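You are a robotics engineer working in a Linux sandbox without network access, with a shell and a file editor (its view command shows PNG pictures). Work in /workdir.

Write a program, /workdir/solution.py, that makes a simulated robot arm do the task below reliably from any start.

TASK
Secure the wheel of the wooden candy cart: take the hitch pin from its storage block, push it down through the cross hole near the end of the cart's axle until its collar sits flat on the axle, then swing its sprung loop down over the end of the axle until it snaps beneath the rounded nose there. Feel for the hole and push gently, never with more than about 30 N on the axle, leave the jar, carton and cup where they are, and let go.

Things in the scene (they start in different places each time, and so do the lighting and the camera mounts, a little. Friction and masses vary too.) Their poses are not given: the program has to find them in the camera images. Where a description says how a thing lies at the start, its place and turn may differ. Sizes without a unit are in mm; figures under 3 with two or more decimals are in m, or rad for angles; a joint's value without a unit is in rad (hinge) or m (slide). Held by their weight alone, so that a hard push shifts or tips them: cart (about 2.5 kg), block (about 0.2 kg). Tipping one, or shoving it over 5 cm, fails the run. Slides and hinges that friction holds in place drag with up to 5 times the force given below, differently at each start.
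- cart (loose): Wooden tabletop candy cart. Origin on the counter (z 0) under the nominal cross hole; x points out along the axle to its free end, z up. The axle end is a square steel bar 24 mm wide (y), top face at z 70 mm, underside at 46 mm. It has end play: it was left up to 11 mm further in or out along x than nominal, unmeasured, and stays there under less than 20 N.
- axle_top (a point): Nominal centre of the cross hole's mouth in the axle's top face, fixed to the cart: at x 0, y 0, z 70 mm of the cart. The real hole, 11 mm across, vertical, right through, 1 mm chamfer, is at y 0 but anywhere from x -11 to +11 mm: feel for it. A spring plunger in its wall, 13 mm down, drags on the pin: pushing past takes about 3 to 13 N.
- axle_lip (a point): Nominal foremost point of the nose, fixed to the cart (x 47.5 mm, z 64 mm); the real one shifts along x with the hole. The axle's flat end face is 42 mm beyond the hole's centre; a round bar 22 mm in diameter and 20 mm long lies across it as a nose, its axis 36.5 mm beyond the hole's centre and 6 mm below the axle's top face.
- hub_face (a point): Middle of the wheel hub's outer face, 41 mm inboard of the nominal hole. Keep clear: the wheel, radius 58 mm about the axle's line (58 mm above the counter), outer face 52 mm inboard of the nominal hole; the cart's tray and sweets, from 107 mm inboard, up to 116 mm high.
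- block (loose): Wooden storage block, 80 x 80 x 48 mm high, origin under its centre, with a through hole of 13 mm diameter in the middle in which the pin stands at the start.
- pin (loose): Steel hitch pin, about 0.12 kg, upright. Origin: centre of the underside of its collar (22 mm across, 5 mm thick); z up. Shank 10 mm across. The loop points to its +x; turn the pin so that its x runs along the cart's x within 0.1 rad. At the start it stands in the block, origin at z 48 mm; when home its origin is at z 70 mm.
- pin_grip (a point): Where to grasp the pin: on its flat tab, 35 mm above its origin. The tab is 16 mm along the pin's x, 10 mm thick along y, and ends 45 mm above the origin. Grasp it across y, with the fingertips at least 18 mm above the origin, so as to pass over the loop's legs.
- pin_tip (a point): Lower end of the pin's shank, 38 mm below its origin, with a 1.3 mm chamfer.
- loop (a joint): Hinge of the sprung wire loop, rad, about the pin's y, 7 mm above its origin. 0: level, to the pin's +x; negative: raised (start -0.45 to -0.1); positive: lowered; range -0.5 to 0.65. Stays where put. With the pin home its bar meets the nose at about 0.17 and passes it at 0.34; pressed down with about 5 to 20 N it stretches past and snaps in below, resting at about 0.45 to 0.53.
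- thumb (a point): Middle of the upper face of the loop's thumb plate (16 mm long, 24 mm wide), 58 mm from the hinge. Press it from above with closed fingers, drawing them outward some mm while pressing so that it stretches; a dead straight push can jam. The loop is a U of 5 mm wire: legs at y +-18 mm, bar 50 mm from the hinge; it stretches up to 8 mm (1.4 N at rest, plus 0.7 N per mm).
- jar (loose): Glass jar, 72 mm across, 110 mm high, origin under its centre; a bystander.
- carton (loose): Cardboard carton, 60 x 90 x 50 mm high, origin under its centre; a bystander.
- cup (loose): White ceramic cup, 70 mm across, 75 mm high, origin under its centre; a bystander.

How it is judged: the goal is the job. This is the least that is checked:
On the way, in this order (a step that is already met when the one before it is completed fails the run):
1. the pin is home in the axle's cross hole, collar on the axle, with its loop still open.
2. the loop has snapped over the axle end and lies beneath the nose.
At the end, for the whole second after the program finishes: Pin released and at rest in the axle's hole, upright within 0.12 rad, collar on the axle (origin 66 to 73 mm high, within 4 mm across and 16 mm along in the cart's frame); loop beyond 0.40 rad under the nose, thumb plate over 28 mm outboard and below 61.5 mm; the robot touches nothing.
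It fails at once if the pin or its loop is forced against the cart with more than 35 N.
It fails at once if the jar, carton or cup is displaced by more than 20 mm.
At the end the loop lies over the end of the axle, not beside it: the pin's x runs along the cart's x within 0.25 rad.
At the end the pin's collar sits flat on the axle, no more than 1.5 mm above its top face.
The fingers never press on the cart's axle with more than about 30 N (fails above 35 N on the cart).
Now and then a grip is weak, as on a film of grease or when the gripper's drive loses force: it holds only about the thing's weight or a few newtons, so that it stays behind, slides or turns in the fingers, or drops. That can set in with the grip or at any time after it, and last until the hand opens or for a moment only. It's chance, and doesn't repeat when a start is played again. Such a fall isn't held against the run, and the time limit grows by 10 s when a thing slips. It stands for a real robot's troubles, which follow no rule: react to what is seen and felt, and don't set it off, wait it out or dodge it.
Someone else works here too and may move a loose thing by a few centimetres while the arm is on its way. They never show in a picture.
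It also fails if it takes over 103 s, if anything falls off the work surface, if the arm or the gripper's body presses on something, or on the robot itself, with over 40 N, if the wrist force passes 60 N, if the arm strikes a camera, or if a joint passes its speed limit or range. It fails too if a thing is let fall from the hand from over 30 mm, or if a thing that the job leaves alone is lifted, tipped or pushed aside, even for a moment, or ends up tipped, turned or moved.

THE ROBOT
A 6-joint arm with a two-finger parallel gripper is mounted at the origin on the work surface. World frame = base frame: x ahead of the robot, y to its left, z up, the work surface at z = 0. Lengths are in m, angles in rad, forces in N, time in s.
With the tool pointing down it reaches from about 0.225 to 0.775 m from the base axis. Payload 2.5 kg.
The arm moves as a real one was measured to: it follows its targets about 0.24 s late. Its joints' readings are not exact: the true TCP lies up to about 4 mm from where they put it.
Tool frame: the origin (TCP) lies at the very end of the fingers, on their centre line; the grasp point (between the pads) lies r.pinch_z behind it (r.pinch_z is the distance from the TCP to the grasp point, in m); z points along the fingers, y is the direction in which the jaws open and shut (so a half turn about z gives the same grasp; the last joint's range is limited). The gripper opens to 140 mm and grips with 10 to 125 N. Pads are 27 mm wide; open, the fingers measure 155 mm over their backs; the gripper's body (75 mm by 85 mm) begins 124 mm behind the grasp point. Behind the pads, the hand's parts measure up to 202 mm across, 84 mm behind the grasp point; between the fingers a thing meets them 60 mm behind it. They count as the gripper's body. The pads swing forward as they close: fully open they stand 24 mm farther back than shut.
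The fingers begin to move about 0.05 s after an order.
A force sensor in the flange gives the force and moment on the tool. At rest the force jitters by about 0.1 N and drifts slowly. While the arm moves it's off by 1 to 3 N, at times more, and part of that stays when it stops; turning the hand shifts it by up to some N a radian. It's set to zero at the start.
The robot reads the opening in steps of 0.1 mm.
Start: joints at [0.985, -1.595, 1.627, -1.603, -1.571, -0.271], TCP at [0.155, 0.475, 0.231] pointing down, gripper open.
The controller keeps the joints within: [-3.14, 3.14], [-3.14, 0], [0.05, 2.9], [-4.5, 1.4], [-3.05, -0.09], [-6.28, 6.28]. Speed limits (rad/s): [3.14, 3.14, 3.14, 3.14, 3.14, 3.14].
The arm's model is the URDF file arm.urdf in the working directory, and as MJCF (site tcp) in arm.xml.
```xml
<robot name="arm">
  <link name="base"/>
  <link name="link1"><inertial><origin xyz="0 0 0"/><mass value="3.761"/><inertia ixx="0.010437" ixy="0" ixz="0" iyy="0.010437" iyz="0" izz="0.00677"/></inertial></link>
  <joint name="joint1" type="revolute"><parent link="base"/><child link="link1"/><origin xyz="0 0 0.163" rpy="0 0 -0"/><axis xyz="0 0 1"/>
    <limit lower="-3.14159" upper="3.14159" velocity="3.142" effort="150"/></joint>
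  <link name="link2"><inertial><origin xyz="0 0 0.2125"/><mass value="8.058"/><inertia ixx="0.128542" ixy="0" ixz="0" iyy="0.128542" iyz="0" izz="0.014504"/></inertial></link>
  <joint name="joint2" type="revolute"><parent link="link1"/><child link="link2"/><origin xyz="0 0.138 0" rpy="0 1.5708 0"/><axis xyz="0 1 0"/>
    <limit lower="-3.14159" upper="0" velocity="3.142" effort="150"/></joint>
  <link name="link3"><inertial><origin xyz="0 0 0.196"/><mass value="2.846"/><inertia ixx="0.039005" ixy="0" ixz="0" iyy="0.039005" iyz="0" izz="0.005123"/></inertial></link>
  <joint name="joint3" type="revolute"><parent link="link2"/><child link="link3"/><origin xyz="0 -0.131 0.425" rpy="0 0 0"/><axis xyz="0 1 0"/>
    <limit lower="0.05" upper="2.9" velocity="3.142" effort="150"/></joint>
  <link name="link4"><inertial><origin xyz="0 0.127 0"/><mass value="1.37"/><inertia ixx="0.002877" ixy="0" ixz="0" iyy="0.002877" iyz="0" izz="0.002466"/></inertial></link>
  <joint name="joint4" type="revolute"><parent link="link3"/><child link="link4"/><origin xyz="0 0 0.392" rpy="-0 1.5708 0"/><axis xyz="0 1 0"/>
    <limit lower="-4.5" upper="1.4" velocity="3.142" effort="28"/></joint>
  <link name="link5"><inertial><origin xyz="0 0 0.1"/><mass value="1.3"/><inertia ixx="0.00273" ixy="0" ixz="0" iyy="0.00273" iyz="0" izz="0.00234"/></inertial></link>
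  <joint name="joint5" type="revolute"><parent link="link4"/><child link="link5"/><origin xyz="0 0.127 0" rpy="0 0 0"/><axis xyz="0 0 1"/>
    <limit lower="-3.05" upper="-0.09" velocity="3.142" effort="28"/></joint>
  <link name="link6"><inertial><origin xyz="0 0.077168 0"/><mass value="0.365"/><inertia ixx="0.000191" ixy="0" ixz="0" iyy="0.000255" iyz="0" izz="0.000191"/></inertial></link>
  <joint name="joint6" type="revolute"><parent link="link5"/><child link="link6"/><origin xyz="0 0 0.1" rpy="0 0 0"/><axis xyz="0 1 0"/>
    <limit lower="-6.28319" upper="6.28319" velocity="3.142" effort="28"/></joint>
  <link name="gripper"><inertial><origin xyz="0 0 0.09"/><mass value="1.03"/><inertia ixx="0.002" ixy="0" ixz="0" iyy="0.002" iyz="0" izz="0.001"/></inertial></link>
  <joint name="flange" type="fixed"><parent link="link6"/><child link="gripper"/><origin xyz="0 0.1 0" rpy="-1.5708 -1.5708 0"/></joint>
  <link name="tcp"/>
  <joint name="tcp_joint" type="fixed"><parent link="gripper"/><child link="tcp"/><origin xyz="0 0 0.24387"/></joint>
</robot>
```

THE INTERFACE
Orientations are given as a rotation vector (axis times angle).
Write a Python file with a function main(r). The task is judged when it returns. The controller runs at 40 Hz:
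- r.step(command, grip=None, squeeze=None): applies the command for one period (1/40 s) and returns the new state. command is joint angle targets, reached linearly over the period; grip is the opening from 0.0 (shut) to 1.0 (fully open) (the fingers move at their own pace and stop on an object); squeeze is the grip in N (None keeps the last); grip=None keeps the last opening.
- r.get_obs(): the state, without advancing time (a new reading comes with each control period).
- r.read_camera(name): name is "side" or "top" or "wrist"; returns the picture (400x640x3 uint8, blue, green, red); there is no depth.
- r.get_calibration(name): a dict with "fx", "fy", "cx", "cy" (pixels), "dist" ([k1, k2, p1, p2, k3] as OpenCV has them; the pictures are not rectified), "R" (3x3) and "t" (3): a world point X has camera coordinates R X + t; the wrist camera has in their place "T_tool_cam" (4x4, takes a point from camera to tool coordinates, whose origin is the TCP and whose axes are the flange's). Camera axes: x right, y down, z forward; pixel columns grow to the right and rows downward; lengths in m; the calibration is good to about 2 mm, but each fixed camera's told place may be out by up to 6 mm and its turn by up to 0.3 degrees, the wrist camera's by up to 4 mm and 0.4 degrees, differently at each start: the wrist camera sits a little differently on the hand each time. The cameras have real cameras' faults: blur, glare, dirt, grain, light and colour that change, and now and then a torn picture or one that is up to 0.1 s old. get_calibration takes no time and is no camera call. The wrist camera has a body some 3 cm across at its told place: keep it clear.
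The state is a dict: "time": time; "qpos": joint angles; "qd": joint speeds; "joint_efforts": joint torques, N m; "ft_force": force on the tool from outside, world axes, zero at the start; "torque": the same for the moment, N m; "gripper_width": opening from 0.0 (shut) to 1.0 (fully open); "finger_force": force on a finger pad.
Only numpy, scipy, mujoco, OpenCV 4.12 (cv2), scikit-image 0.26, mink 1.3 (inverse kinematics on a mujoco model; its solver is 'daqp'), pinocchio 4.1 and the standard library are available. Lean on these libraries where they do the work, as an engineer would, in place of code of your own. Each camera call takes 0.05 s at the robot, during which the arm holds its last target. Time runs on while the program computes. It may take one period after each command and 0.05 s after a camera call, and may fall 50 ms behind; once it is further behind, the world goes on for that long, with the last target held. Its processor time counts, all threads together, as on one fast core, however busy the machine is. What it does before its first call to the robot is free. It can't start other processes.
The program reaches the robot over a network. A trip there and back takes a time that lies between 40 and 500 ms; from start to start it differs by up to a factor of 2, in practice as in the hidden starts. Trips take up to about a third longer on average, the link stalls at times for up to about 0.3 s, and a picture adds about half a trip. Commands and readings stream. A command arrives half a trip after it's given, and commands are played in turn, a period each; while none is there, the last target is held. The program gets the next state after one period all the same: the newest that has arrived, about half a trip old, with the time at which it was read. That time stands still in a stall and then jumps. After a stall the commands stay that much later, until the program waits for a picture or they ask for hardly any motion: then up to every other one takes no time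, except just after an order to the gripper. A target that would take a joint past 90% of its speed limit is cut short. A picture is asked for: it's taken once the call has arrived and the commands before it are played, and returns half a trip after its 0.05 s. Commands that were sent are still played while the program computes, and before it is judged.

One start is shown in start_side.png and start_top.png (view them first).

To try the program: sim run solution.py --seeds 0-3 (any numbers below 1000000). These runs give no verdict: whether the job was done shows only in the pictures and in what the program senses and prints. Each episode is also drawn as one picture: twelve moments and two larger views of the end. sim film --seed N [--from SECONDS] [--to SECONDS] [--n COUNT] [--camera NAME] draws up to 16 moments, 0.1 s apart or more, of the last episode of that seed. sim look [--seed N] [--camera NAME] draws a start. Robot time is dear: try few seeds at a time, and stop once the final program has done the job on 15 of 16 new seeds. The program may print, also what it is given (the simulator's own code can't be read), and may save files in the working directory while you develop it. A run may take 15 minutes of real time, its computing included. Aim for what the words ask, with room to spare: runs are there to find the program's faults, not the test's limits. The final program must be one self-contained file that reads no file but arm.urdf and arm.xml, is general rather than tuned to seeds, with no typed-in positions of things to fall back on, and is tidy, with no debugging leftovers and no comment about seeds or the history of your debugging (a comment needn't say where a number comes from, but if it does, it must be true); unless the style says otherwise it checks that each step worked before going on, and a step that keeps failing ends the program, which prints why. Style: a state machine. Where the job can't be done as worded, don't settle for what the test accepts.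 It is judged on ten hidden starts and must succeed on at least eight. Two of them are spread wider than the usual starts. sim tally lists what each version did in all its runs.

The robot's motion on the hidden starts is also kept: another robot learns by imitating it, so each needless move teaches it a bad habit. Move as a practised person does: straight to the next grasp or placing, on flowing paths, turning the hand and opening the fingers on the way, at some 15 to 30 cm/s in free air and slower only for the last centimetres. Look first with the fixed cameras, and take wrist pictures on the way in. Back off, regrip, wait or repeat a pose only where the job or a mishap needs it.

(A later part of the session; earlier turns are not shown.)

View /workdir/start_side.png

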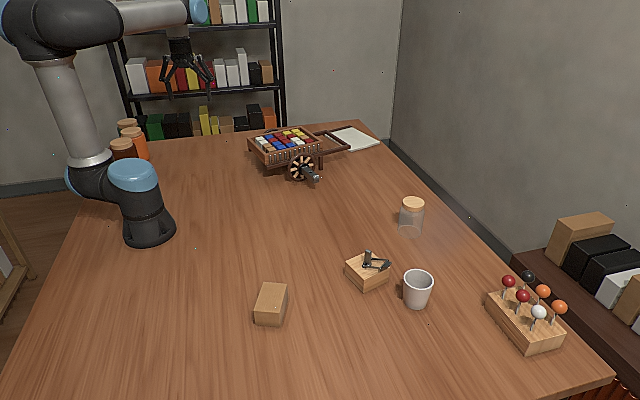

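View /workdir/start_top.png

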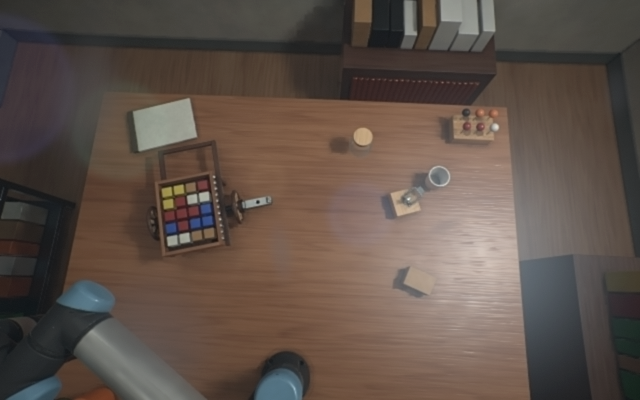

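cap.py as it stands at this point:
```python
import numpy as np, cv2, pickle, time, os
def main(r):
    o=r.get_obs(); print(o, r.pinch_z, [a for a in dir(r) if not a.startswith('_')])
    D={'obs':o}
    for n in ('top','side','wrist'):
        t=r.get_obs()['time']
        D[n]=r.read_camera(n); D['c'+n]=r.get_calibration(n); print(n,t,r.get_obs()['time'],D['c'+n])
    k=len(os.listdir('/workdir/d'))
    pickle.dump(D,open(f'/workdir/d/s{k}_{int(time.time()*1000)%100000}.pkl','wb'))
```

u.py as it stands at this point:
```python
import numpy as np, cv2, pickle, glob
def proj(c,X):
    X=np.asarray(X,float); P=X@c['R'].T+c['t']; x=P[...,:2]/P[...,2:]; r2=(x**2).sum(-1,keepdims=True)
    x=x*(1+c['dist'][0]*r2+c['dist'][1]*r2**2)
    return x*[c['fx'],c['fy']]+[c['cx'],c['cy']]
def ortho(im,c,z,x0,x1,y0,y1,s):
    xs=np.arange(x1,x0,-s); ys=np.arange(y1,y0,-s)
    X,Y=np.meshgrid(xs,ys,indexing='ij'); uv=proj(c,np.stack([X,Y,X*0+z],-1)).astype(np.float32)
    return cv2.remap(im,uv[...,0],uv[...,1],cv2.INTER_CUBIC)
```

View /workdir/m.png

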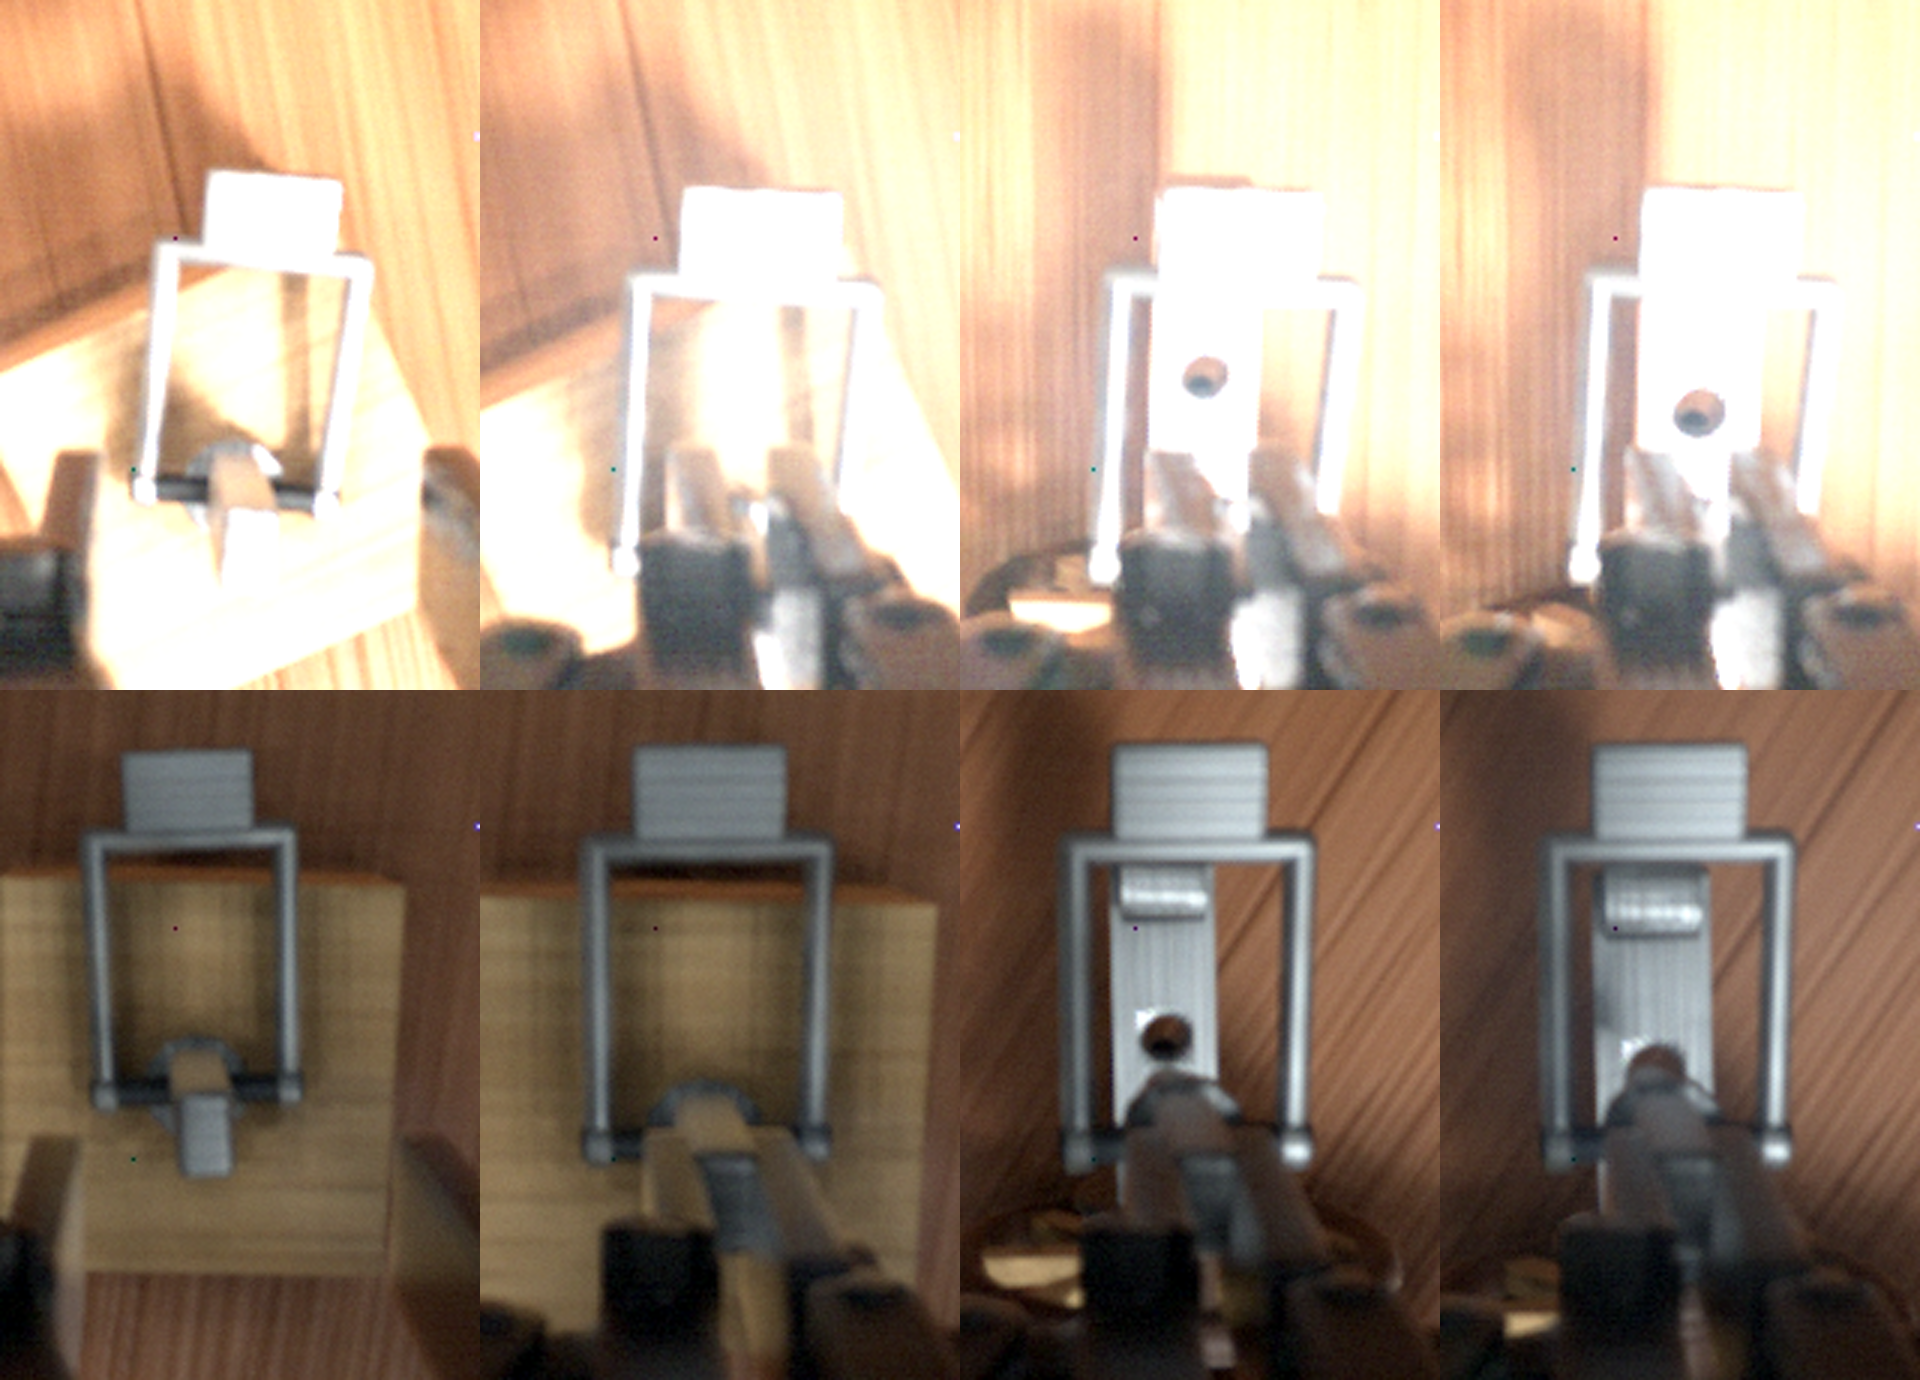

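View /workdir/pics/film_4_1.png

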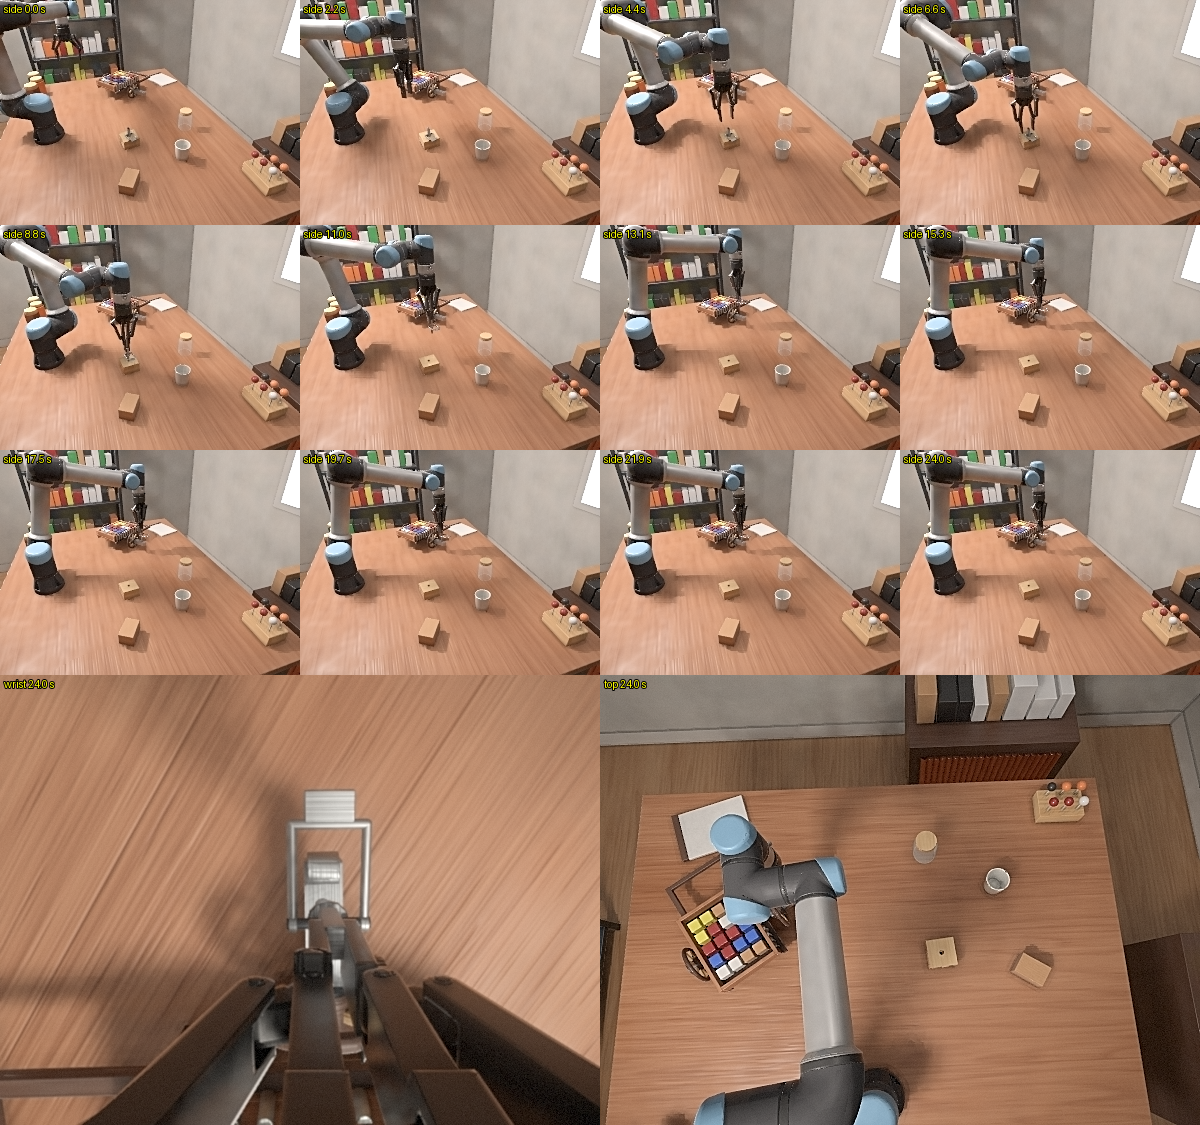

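```bash
cd /workdir; cat > cap.py <<'E'
import numpy as np, pickle
def main(r):
    D={}
    for n in ('top','side'):
        D[n]=r.read_camera(n); D['c'+n]=r.get_calibration(n)
    k='%05d'%(abs(D['ctop']['t'][0])*1e7%1e5)
    print(k,r.get_obs()['time'])
    pickle.dump(D,open(f'/workdir/d/k{k}.pkl','wb'))
E
sim run cap.py --seeds 2-23 | grep -v -e peaks -e printed | paste - - ; python -c "
from u import *
O=[]
for f in sorted(glob.glob('d/*')):
    D=pickle.load(open(f,'rb'))
    O.append(ortho(D['top'],D['ctop'],.06,.2,.8,-.45,.55,.002))
cv2.imwrite('m.png',np.vstack([np.hstack(O[i:i+4]) for i in range(0,24,4)]))"
```

View /workdir/m.png

```text
seed 2: ran (1.79 s)	    34565 0.4417
seed 3: ran (1.8 s)	    56703 0.4417
seed 4: ran (1.67 s)	    45747 0.3333
seed 5: ran (1.87 s)	    12525 0.5083
seed 6: ran (1.74 s)	    31705 0.3917
seed 7: ran (1.74 s)	    17746 0.3917
seed 8: ran (1.93 s)	    52998 0.5583
seed 9: ran (1.77 s)	    76360 0.4083
seed 10: ran (1.72 s)	    51231 0.3667
seed 11: ran (1.77 s)	    93549 0.4083
seed 12: ran (1.74 s)	    28915 0.3833
seed 13: ran (1.81 s)	    87987 0.4333
seed 14: ran (1.74 s)	    76878 0.3917
seed 15: ran (1.75 s)	    37939 0.4
seed 16: ran (1.9 s)	    36959 0.5083
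seed 17: ran (1.81 s)	    88646 0.45
seed 18: ran (1.81 s)	    74774 0.4417
seed 19: ran (1.82 s)	    49738 0.45
seed 20: ran (1.82 s)	    11556 0.4667
seed 21: ran (1.74 s)	    42269 0.3833
seed 22: ran (1.87 s)	    04375 0.5083
seed 23: ran (1.68 s)	    23592 0.3333
22 run
```

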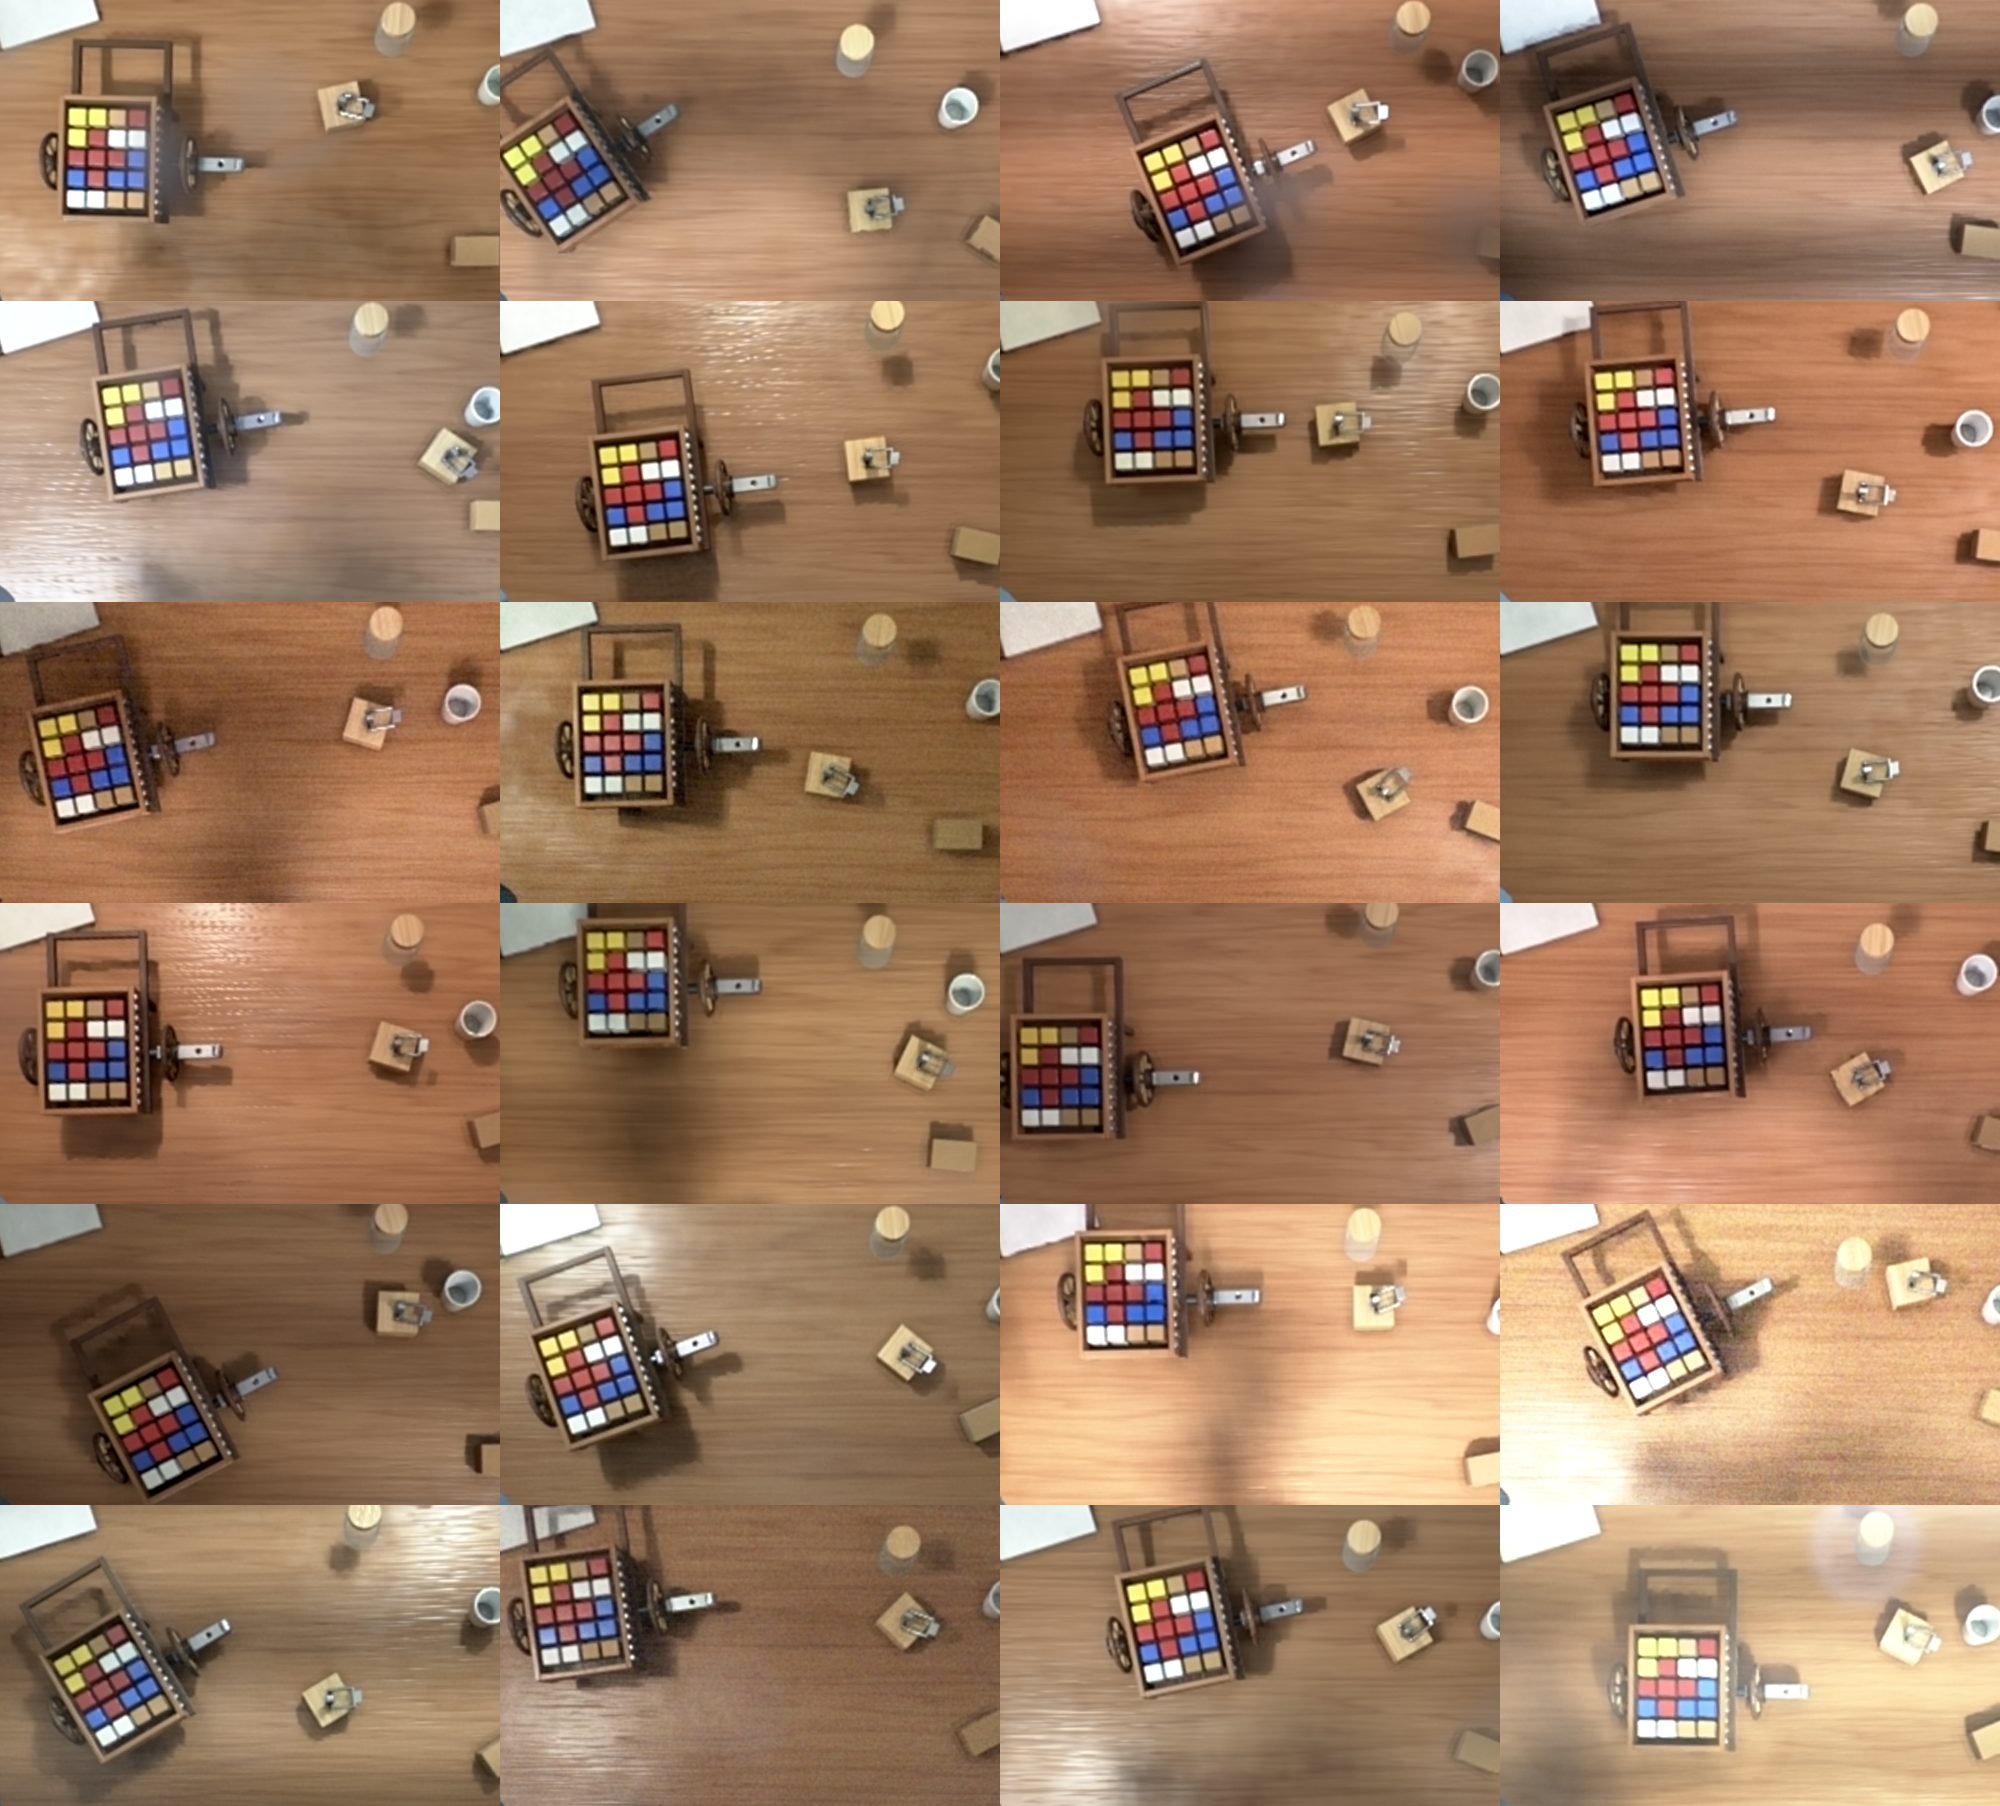

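```bash
cd /workdir; cat > t1.py <<'E'
from u import *
import time
cv2.setNumThreads(1)
def feats(im):
    l=np.log(im.astype(np.float32)+12)
    return np.dstack([.45*l[...,1], 1.5*(l[...,1]-l[...,2]), l[...,0]-l[...,1]])
def plan(im,c,z,lo,n,s):
    X,Y=np.meshgrid(lo[0]+s*np.arange(n[0]),lo[1]+s*np.arange(n[1]))
    uv=proj(c,np.stack([X,Y,X*0+z],-1)).astype(np.float32)
    return feats(cv2.remap(im,uv[...,0],uv[...,1],cv2.INTER_LINEAR,borderMode=cv2.BORDER_REPLICATE))
def paint(rects,bg,half):
    n=int(half*2+1); t=np.full((n,n,3),bg,np.uint8)
    for x0,x1,y0,y1,col in rects: cv2.rectangle(t,(int(half+x0),int(half+y0)),(int(half+x1),int(half+y1)),col,-1)
    return t
COL=dict(Y=(60,205,220),T=(75,125,170),R=(55,55,165),W=(215,215,215),B=(185,90,65))
def cart_t(p=38):
    r=[(-90,90,-112,112,(70,100,145)),(-81,81,-103,103,(30,35,50))]
    for j,row in enumerate(['WWTT','BRBB','RRRB','YRWW','YYTR']):
        for i,k in enumerate(row):
            x,y=(i-1.5)*p,(j-2)*p; r.append((x-16,x+16,y-16,y+16,COL[k]))
    return paint(r,(70,100,145),110)
def pin_t():
    t=paint([],(75,112,160),72); cv2.circle(t,(72,72),44,(100,160,200),-1)
    g=(115,118,120)
    for x0,x1,y0,y1,col in [(0,48,-16,16,(75,115,145)),(-3,48,15,21,g),(-3,48,-21,-15,g),(44,50,-21,21,g),(50,65,-12,12,(170,170,170)),(-3,3,-21,21,g),(-10,10,-10,10,g)]:
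        cv2.rectangle(t,(72+x0,72+y0),(72+x1,72+y1),col,-1)
    return t
def match(F,t,s,yaws):
    k=s*1e3; t=cv2.GaussianBlur(t,(0,0),max(2.5,k/2)); h=t.shape[0]//2; m=int(h/k); out=[]
    for a in yaws:
        c,sn=np.cos(a)*k,np.sin(a)*k; A=np.array([[c,sn,0],[-sn,c,0]]); A[:,2]=h-A[:,:2]@[m,m]
        T=feats(cv2.warpAffine(t,A,(2*m+1,2*m+1),flags=cv2.INTER_LINEAR|cv2.WARP_INVERSE_MAP,borderMode=cv2.BORDER_REPLICATE))
        out.append(cv2.matchTemplate(F,T,cv2.TM_CCOEFF_NORMED))
    return np.array(out),m
def best(im,c,z,t,lo,hi,s,yaws):
    h=t.shape[0]//2; m=int(h/(s*1e3)); lo=np.array(lo); n=((np.array(hi)-lo)/s).round().astype(int)+1+2*m
    S,m=match(plan(cv2.GaussianBlur(im,(0,0),s/.006),c,z,lo-m*s,n,s),t,s,yaws)
    a,j,i=np.unravel_index(S.argmax(),S.shape); M=S.max(0); sc=M.max(); cv2.circle(M,(int(i),int(j)),int(.05/s),-1,-1)
    _,j2,_,loc=cv2.minMaxLoc(M)
    return np.array([lo[0]+i*s,lo[1]+j*s,yaws[a]]),sc,j2,lo+np.array(loc)*s
if __name__=='__main__':
  np.set_printoptions(precision=3,suppress=True)
  O=[];O2=[]
  for f in sorted(glob.glob('d/*')):
    D=pickle.load(open(f,'rb')); im,c=D['top'],D['ctop']
    t0=time.process_time()
    p,s,s2,_=best(im,c,.112,cart_t(),(.15,-.6),(.85,.7),.012,np.arange(-np.pi,np.pi,.2))
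    p,s3,_,_=best(im,c,.112,cart_t(),p[:2]-.016,p[:2]+.016,.003,p[2]+np.arange(-.16,.17,.02))
    t1=time.process_time()
    q,a,a2,l2=best(im,c,.058,pin_t(),(.2,-.6),(.78,.6),.006,np.arange(-np.pi,np.pi,.4))
    q,a3,_,_=best(im,c,.058,pin_t(),q[:2]-.009,q[:2]+.009,.003,q[2]+np.arange(-.4,.41,.1))
    print(f,p,np.array([s,s2,s3]),q,np.array([a,a2,a3]),l2,round(t1-t0,3),round(time.process_time()-t1,3))
    for z,pp,xs,ys,OO in ((.07,p,np.arange(150,300),np.arange(-40,40),O),(.058,q,np.arange(-70,80),np.arange(-60,60),O2)):
        X,Y=np.meshgrid(xs/1e3,ys/1e3); cs,sn=np.cos(pp[2]),np.sin(pp[2])
        uv=proj(c,np.stack([pp[0]+cs*X-sn*Y,pp[1]+sn*X+cs*Y,X*0+z],-1)).astype(np.float32)
        o=cv2.remap(im,uv[...,0],uv[...,1],cv2.INTER_CUBIC); o[len(ys)//2,::3]=(0,0,255); o[::3,70]=(0,0,255); OO.append(o)
  cv2.imwrite('m.png',cv2.resize(np.vstack([np.hstack(Q[i:i+6]) for Q in (O,O2) for i in range(0,24,6)]),None,fx=1.7,fy=1.7))
E
python t1.py
```

View /workdir/m.png

```text
d/a0.pkl [ 0.473  0.32  -1.582] [0.872 0.365 0.794] [ 0.596 -0.132 -1.842] [0.745 0.699 0.743] [ 0.644 -0.456] 0.233 0.062
d/a1.pkl [ 0.443  0.401 -0.982] [0.86  0.361 0.866] [ 0.38  -0.192 -1.342] [0.779 0.7   0.784] [ 0.71  -0.162] 0.076 0.063
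d/k04375.pkl [ 0.416  0.143 -1.162] [0.892 0.361 0.79 ] [ 0.572 -0.159 -1.442] [0.751 0.687 0.747] [ 0.674 -0.426] 0.076 0.061
d/k11556.pkl [ 0.488  0.314 -1.262] [0.884 0.338 0.836] [ 0.467 -0.327 -1.242] [0.688 0.64  0.678] [ 0.752 -0.288] 0.078 0.064
d/k12525.pkl [ 0.527  0.242 -1.422] [0.85  0.402 0.839] [ 0.488 -0.345 -2.042] [0.705 0.676 0.703] [ 0.602 -0.432] 0.08 0.064
d/k17746.pkl [ 0.41   0.248 -1.462] [0.864 0.358 0.789] [ 0.68  -0.477  2.058] [0.679 0.628 0.66 ] [ 0.488 -0.186] 0.08 0.06
d/k23592.pkl [ 0.551  0.23  -1.522] [0.87  0.395 0.772] [ 0.611 -0.441  1.058] [0.587 0.54  0.572] [ 0.638 -0.402] 0.075 0.06
d/k28915.pkl [ 0.548  0.257 -1.482] [0.841 0.398 0.77 ] [ 0.422 -0.174 -1.742] [0.679 0.657 0.669] [ 0.746 -0.276] 0.075 0.063
d/k31705.pkl [ 0.473  0.356 -1.362] [0.919 0.391 0.828] [ 0.56  -0.186 -1.342] [0.699 0.657 0.69 ] [ 0.752 -0.222] 0.076 0.062
d/k34565.pkl [ 0.506  0.287 -1.542] [0.857 0.407 0.704] [ 0.458 -0.105 -2.142] [0.734 0.647 0.724] [ 0.626 -0.438] 0.077 0.062
d/k36959.pkl [ 0.569  0.185 -1.362] [0.912 0.387 0.835] [ 0.614 -0.402  2.558] [0.681 0.672 0.66 ] [ 0.416 -0.222] 0.078 0.064
d/k37939.pkl [ 0.599  0.215 -1.562] [0.892 0.407 0.775] [ 0.461 -0.183 -1.442] [0.678 0.62  0.651] [ 0.662 -0.438] 0.078 0.063
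d/k42269.pkl [ 0.497  0.356 -1.542] [0.913 0.365 0.756] [ 0.515 -0.24  -1.542] [0.674 0.67  0.649] [ 0.578 -0.426] 0.078 0.062
d/k45747.pkl [ 0.626  0.278 -1.542] [0.889 0.372 0.817] [ 0.632 -0.396  2.358] [0.676 0.675 0.662] [ 0.482 -0.294] 0.073 0.061
d/k49738.pkl [ 0.446  0.407 -1.562] [0.918 0.388 0.821] [ 0.527 -0.183 -1.742] [0.699 0.684 0.68 ] [ 0.68  -0.456] 0.073 0.06
d/k51231.pkl [ 0.521  0.173 -1.502] [0.903 0.376 0.797] [ 0.449 -0.168 -1.142] [0.826 0.689 0.811] [ 0.722 -0.198] 0.074 0.06
d/k52998.pkl [ 0.35   0.215 -1.082] [0.899 0.416 0.844] [ 0.584 -0.249 -1.642] [0.677 0.663 0.668] [ 0.644 -0.39 ] 0.073 0.061
d/k56703.pkl [ 0.449  0.347 -1.222] [0.875 0.388 0.773] [ 0.506 -0.261 -2.142] [0.692 0.68  0.689] [ 0.614 -0.486] 0.073 0.06
d/k74774.pkl [ 0.605  0.281 -1.542] [0.902 0.413 0.838] [ 0.596 -0.198 -1.042] [0.724 0.691 0.705] [ 0.752 -0.18 ] 0.074 0.059
d/k76360.pkl [ 0.521  0.239 -1.082] [0.883 0.416 0.797] [ 0.647 -0.273 -1.742] [0.678 0.669 0.671] [ 0.608 -0.474] 0.074 0.058
d/k76878.pkl [ 0.434  0.308 -1.042] [0.866 0.342 0.82 ] [ 0.413 -0.108 -1.442] [0.734 0.546 0.705] [ 0.602 -0.456] 0.073 0.057
d/k87987.pkl [ 0.575  0.38  -1.422] [0.814 0.378 0.771] [ 0.569 -0.261 -1.842] [0.792 0.664 0.773] [ 0.62  -0.474] 0.072 0.056
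d/k88646.pkl [ 0.545  0.188 -1.362] [0.925 0.362 0.843] [ 0.548 -0.261 -0.942] [0.753 0.67  0.751] [ 0.578 -0.468] 0.07 0.059
d/k93549.pkl [ 0.428  0.185 -1.582] [0.901 0.379 0.879] [ 0.542 -0.426  0.358] [0.609 0.579 0.594] [0.38 0.15] 0.072 0.058
```

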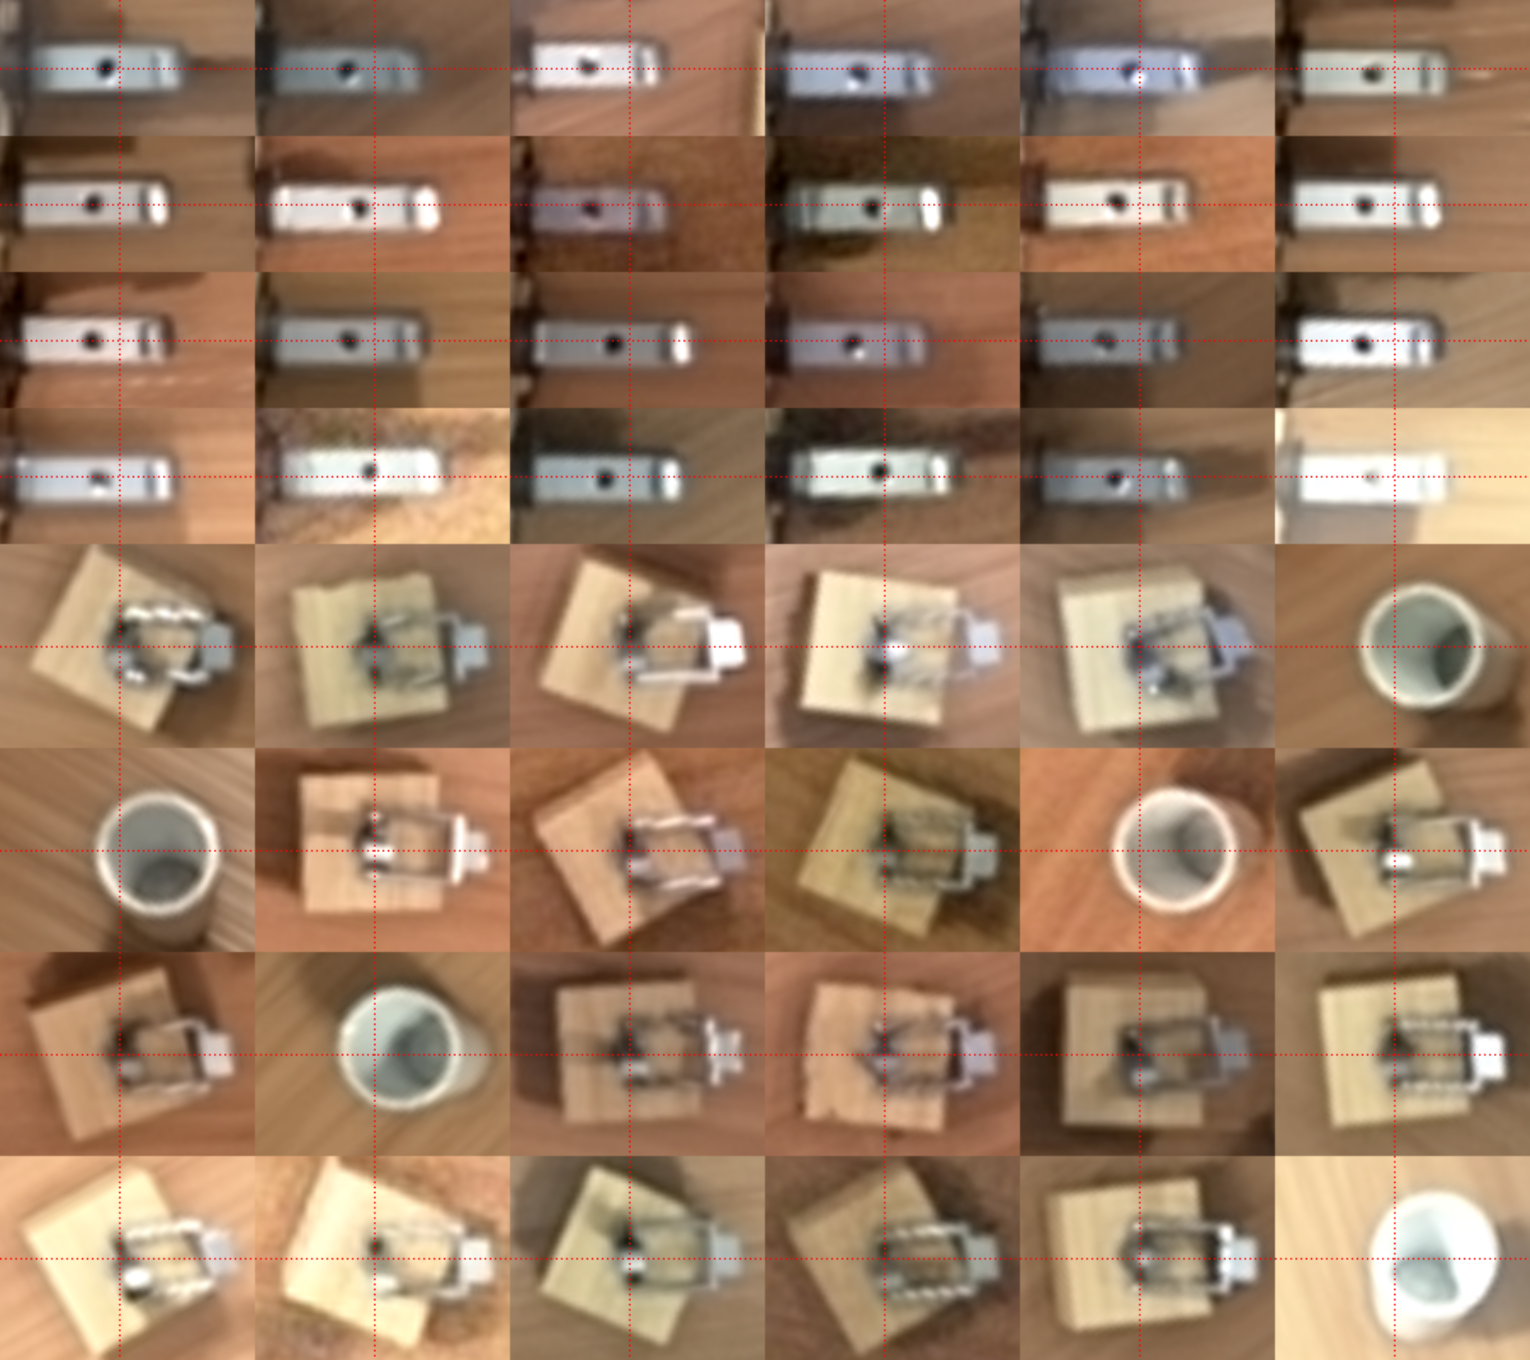

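```bash
cd /workdir; cat > t2.py <<'E'
from u import *
import time,sys
cv2.setNumThreads(1)
WL,WY,WB,HP=map(float,sys.argv[1:5])
def feats(im,s):
    l=np.log(im.astype(np.float32)+12)
    f=np.dstack([WL*l[...,1], WY*(l[...,1]-l[...,2]), WB*(l[...,0]-l[...,1])])
    return f-cv2.GaussianBlur(f,(0,0),HP/s)
def plan(im,c,z,lo,n,s):
    X,Y=np.meshgrid(lo[0]+s*np.arange(n[0]),lo[1]+s*np.arange(n[1]))
    uv=proj(c,np.stack([X,Y,X*0+z],-1)).astype(np.float32)
    return feats(cv2.remap(im,uv[...,0],uv[...,1],cv2.INTER_LINEAR,borderMode=cv2.BORDER_REPLICATE),s)
def pin_t(b=None):
    t=np.full((145,145,3),(75,112,160),np.uint8)
    if b is None: cv2.circle(t,(72,72),44,(100,160,200),-1)
    else: cv2.fillPoly(t,[cv2.boxPoints(((72,72),(80,80),b)).round().astype(np.int32)],(100,160,200))
    g=(115,118,120)
    for x0,x1,y0,y1,col in [(0,48,-16,16,(75,115,145)),(-3,48,16,20,g),(-3,48,-20,-16,g),(46,50,-20,20,g),(50,65,-12,12,(170,170,170)),(-3,3,-20,20,(80,82,85)),(-10,10,-10,10,(90,92,95))]:
        cv2.rectangle(t,(72+x0,72+y0),(72+x1,72+y1),col,-1)
    return t
def match(F,t,s,yaws):
    k=s*1e3; t=cv2.GaussianBlur(t,(0,0),max(2.5,k/2)); h=t.shape[0]//2; m=int(h/k); out=[]
    for a in yaws:
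        c,sn=np.cos(a)*k,np.sin(a)*k; A=np.array([[c,sn,0],[-sn,c,0]]); A[:,2]=h-A[:,:2]@[m,m]
        T=feats(cv2.warpAffine(t,A,(2*m+1,2*m+1),flags=cv2.INTER_LINEAR|cv2.WARP_INVERSE_MAP,borderMode=cv2.BORDER_REPLICATE),s)
        out.append(cv2.matchTemplate(F,T,cv2.TM_CCOEFF_NORMED))
    return np.array(out),m
def best(im,c,z,t,lo,hi,s,yaws,N=1):
    h=t.shape[0]//2; m=int(h/(s*1e3)); lo=np.array(lo); n=((np.array(hi)-lo)/s).round().astype(int)+1+2*m
    S,m=match(plan(cv2.GaussianBlur(im,(0,0),s/.008),c,z,lo-m*s,n,s),t,s,yaws)
    M=S.max(0); out=[]
    for _ in range(N):
        _,sc,_,(i,j)=cv2.minMaxLoc(M); out.append((sc,np.array([lo[0]+i*s,lo[1]+j*s,yaws[S[:,j,i].argmax()]])));cv2.circle(M,(int(i),int(j)),int(.05/s),-1,-1)
    return out
np.set_printoptions(precision=3,suppress=True); R=[]
for f in sorted(glob.glob('d/*')):
    D=pickle.load(open(f,'rb')); im,c=D['top'],D['ctop']
    C=best(im,c,.056,pin_t(),(.2,-.6),(.78,.6),.006,np.arange(-np.pi,np.pi,.4),3)
    r=[]
    for s,q in C:
        a=max(best(im,c,.054,pin_t(b),q[:2]-.008,q[:2]+.008,.004,q[2]+np.arange(-.2,.21,.2))[0][0] for b in range(0,90,15))
        b=max(best(D['side'],D['cside'],.048,pin_t(b),q[:2]-.016,q[:2]+.016,.004,q[2]+np.arange(-.2,.21,.2))[0][0] for b in range(0,90,15))
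        r.append([s,a,b])
    R.append(r)
    if len(sys.argv)>5: print(f,C[0][1],np.ravel(r))
R=np.array(R); d=R[:,0]-R[:,1:].max(1); print(sys.argv[1:5],R[:,0].min(0),R[:,1:].max((0,1)),d.min(0),d.mean(0))
E
python t2.py .45 1.5 1 .012 v; for a in ".45 1.5 1 .008" ".45 1.5 1 .02" ".25 1.5 1 .012" ".45 1 1.5 .012" ".25 .7 1.5 .012" ".8 1 1 .012"; do python t2.py $a & done; wait
```

```text
d/a0.pkl [ 0.596 -0.132 -1.942] [0.501 0.577 0.257 0.327 0.326 0.228 0.292 0.285 0.141]
d/a1.pkl [ 0.386 -0.192 -1.542] [0.533 0.607 0.483 0.379 0.362 0.222 0.351 0.369 0.264]
d/k04375.pkl [ 0.572 -0.162 -1.542] [0.507 0.561 0.249 0.308 0.307 0.21  0.305 0.306 0.087]
d/k11556.pkl [ 0.464 -0.33  -1.142] [0.41  0.484 0.183 0.33  0.346 0.084 0.292 0.27  0.189]
d/k12525.pkl [ 0.494 -0.348 -2.342] [0.461 0.542 0.164 0.309 0.314 0.102 0.269 0.234 0.227]
d/k17746.pkl [ 0.488 -0.186 -1.542] [0.438 0.455 0.193 0.352 0.35  0.152 0.278 0.272 0.166]
d/k23592.pkl [ 0.554 -0.126 -1.542] [0.331 0.366 0.265 0.306 0.299 0.276 0.302 0.325 0.156]
d/k28915.pkl [ 0.416 -0.174 -1.542] [0.44  0.494 0.394 0.399 0.388 0.24  0.323 0.321 0.256]
d/k31705.pkl [ 0.554 -0.192 -1.142] [0.403 0.507 0.217 0.315 0.323 0.129 0.286 0.274 0.18 ]
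d/k34565.pkl [ 0.452 -0.108 -1.942] [0.467 0.528 0.158 0.321 0.311 0.131 0.294 0.309 0.151]
d/k36959.pkl [ 0.416 -0.222 -0.742] [0.405 0.444 0.21  0.351 0.382 0.127 0.316 0.299 0.193]
d/k37939.pkl [ 0.464 -0.18  -1.542] [0.402 0.459 0.442 0.365 0.354 0.253 0.356 0.337 0.285]
d/k42269.pkl [ 0.518 -0.24  -1.542] [0.41  0.452 0.138 0.309 0.334 0.149 0.296 0.31  0.081]
d/k45747.pkl [ 0.488 -0.294 -1.942] [0.374 0.402 0.174 0.331 0.322 0.06  0.328 0.365 0.064]
d/k49738.pkl [ 0.53  -0.186 -1.942] [0.423 0.502 0.174 0.394 0.395 0.176 0.33  0.348 0.171]
d/k51231.pkl [ 0.452 -0.168 -1.142] [0.585 0.602 0.444 0.357 0.368 0.147 0.329 0.317 0.183]
d/k52998.pkl [ 0.584 -0.246 -1.542] [0.371 0.434 0.258 0.286 0.308 0.134 0.279 0.295 0.097]
d/k56703.pkl [ 0.5   -0.258 -1.942] [0.445 0.517 0.184 0.29  0.306 0.082 0.269 0.277 0.157]
d/k74774.pkl [ 0.602 -0.198 -1.142] [0.46  0.501 0.216 0.314 0.335 0.156 0.298 0.296 0.152]
d/k76360.pkl [ 0.644 -0.276 -1.542] [0.386 0.462 0.463 0.307 0.313 0.098 0.279 0.293 0.117]
d/k76878.pkl [ 0.416 -0.108 -1.542] [0.465 0.502 0.238 0.345 0.334 0.156 0.327 0.344 0.111]
d/k87987.pkl [ 0.572 -0.264 -1.942] [0.514 0.539 0.293 0.286 0.279 0.173 0.263 0.296 0.248]
d/k88646.pkl [ 0.542 -0.27  -0.742] [0.44  0.504 0.277 0.32  0.331 0.11  0.303 0.291 0.144]
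d/k93549.pkl [ 0.542 -0.27  -1.942] [0.355 0.407 0.188 0.306 0.322 0.077 0.302 0.327 0.148]
['.45', '1.5', '1', '.012'] [0.331 0.366 0.138] [0.399 0.395 0.285] [ 0.025  0.037 -0.063] [0.109 0.156 0.075]
['.25', '1.5', '1', '.012'] [0.348 0.339 0.102] [0.433 0.424 0.375] [ 0.002 -0.009 -0.045] [0.094 0.122 0.053]
['.45', '1.5', '1', '.008'] [0.285 0.285 0.112] [0.353 0.41  0.243] [ 0.001 -0.081 -0.097] [0.075 0.121 0.054]
['.45', '1.5', '1', '.02'] [0.415 0.439 0.2  ] [0.412 0.426 0.372] [ 0.015  0.037 -0.088] [0.141 0.19  0.059]
['.25', '.7', '1.5', '.012'] [0.337 0.329 0.098] [0.507 0.5   0.51 ] [ 0.    -0.015 -0.074] [ 0.037  0.029 -0.011]
['.45', '1', '1.5', '.012'] [0.304 0.298 0.101] [0.367 0.369 0.365] [ 0.003 -0.018 -0.132] [0.088 0.104 0.044]
['.8', '1', '1', '.012'] [0.381 0.417 0.18 ] [0.353 0.362 0.242] [0.055 0.096 0.002] [0.135 0.218 0.12 ]
```

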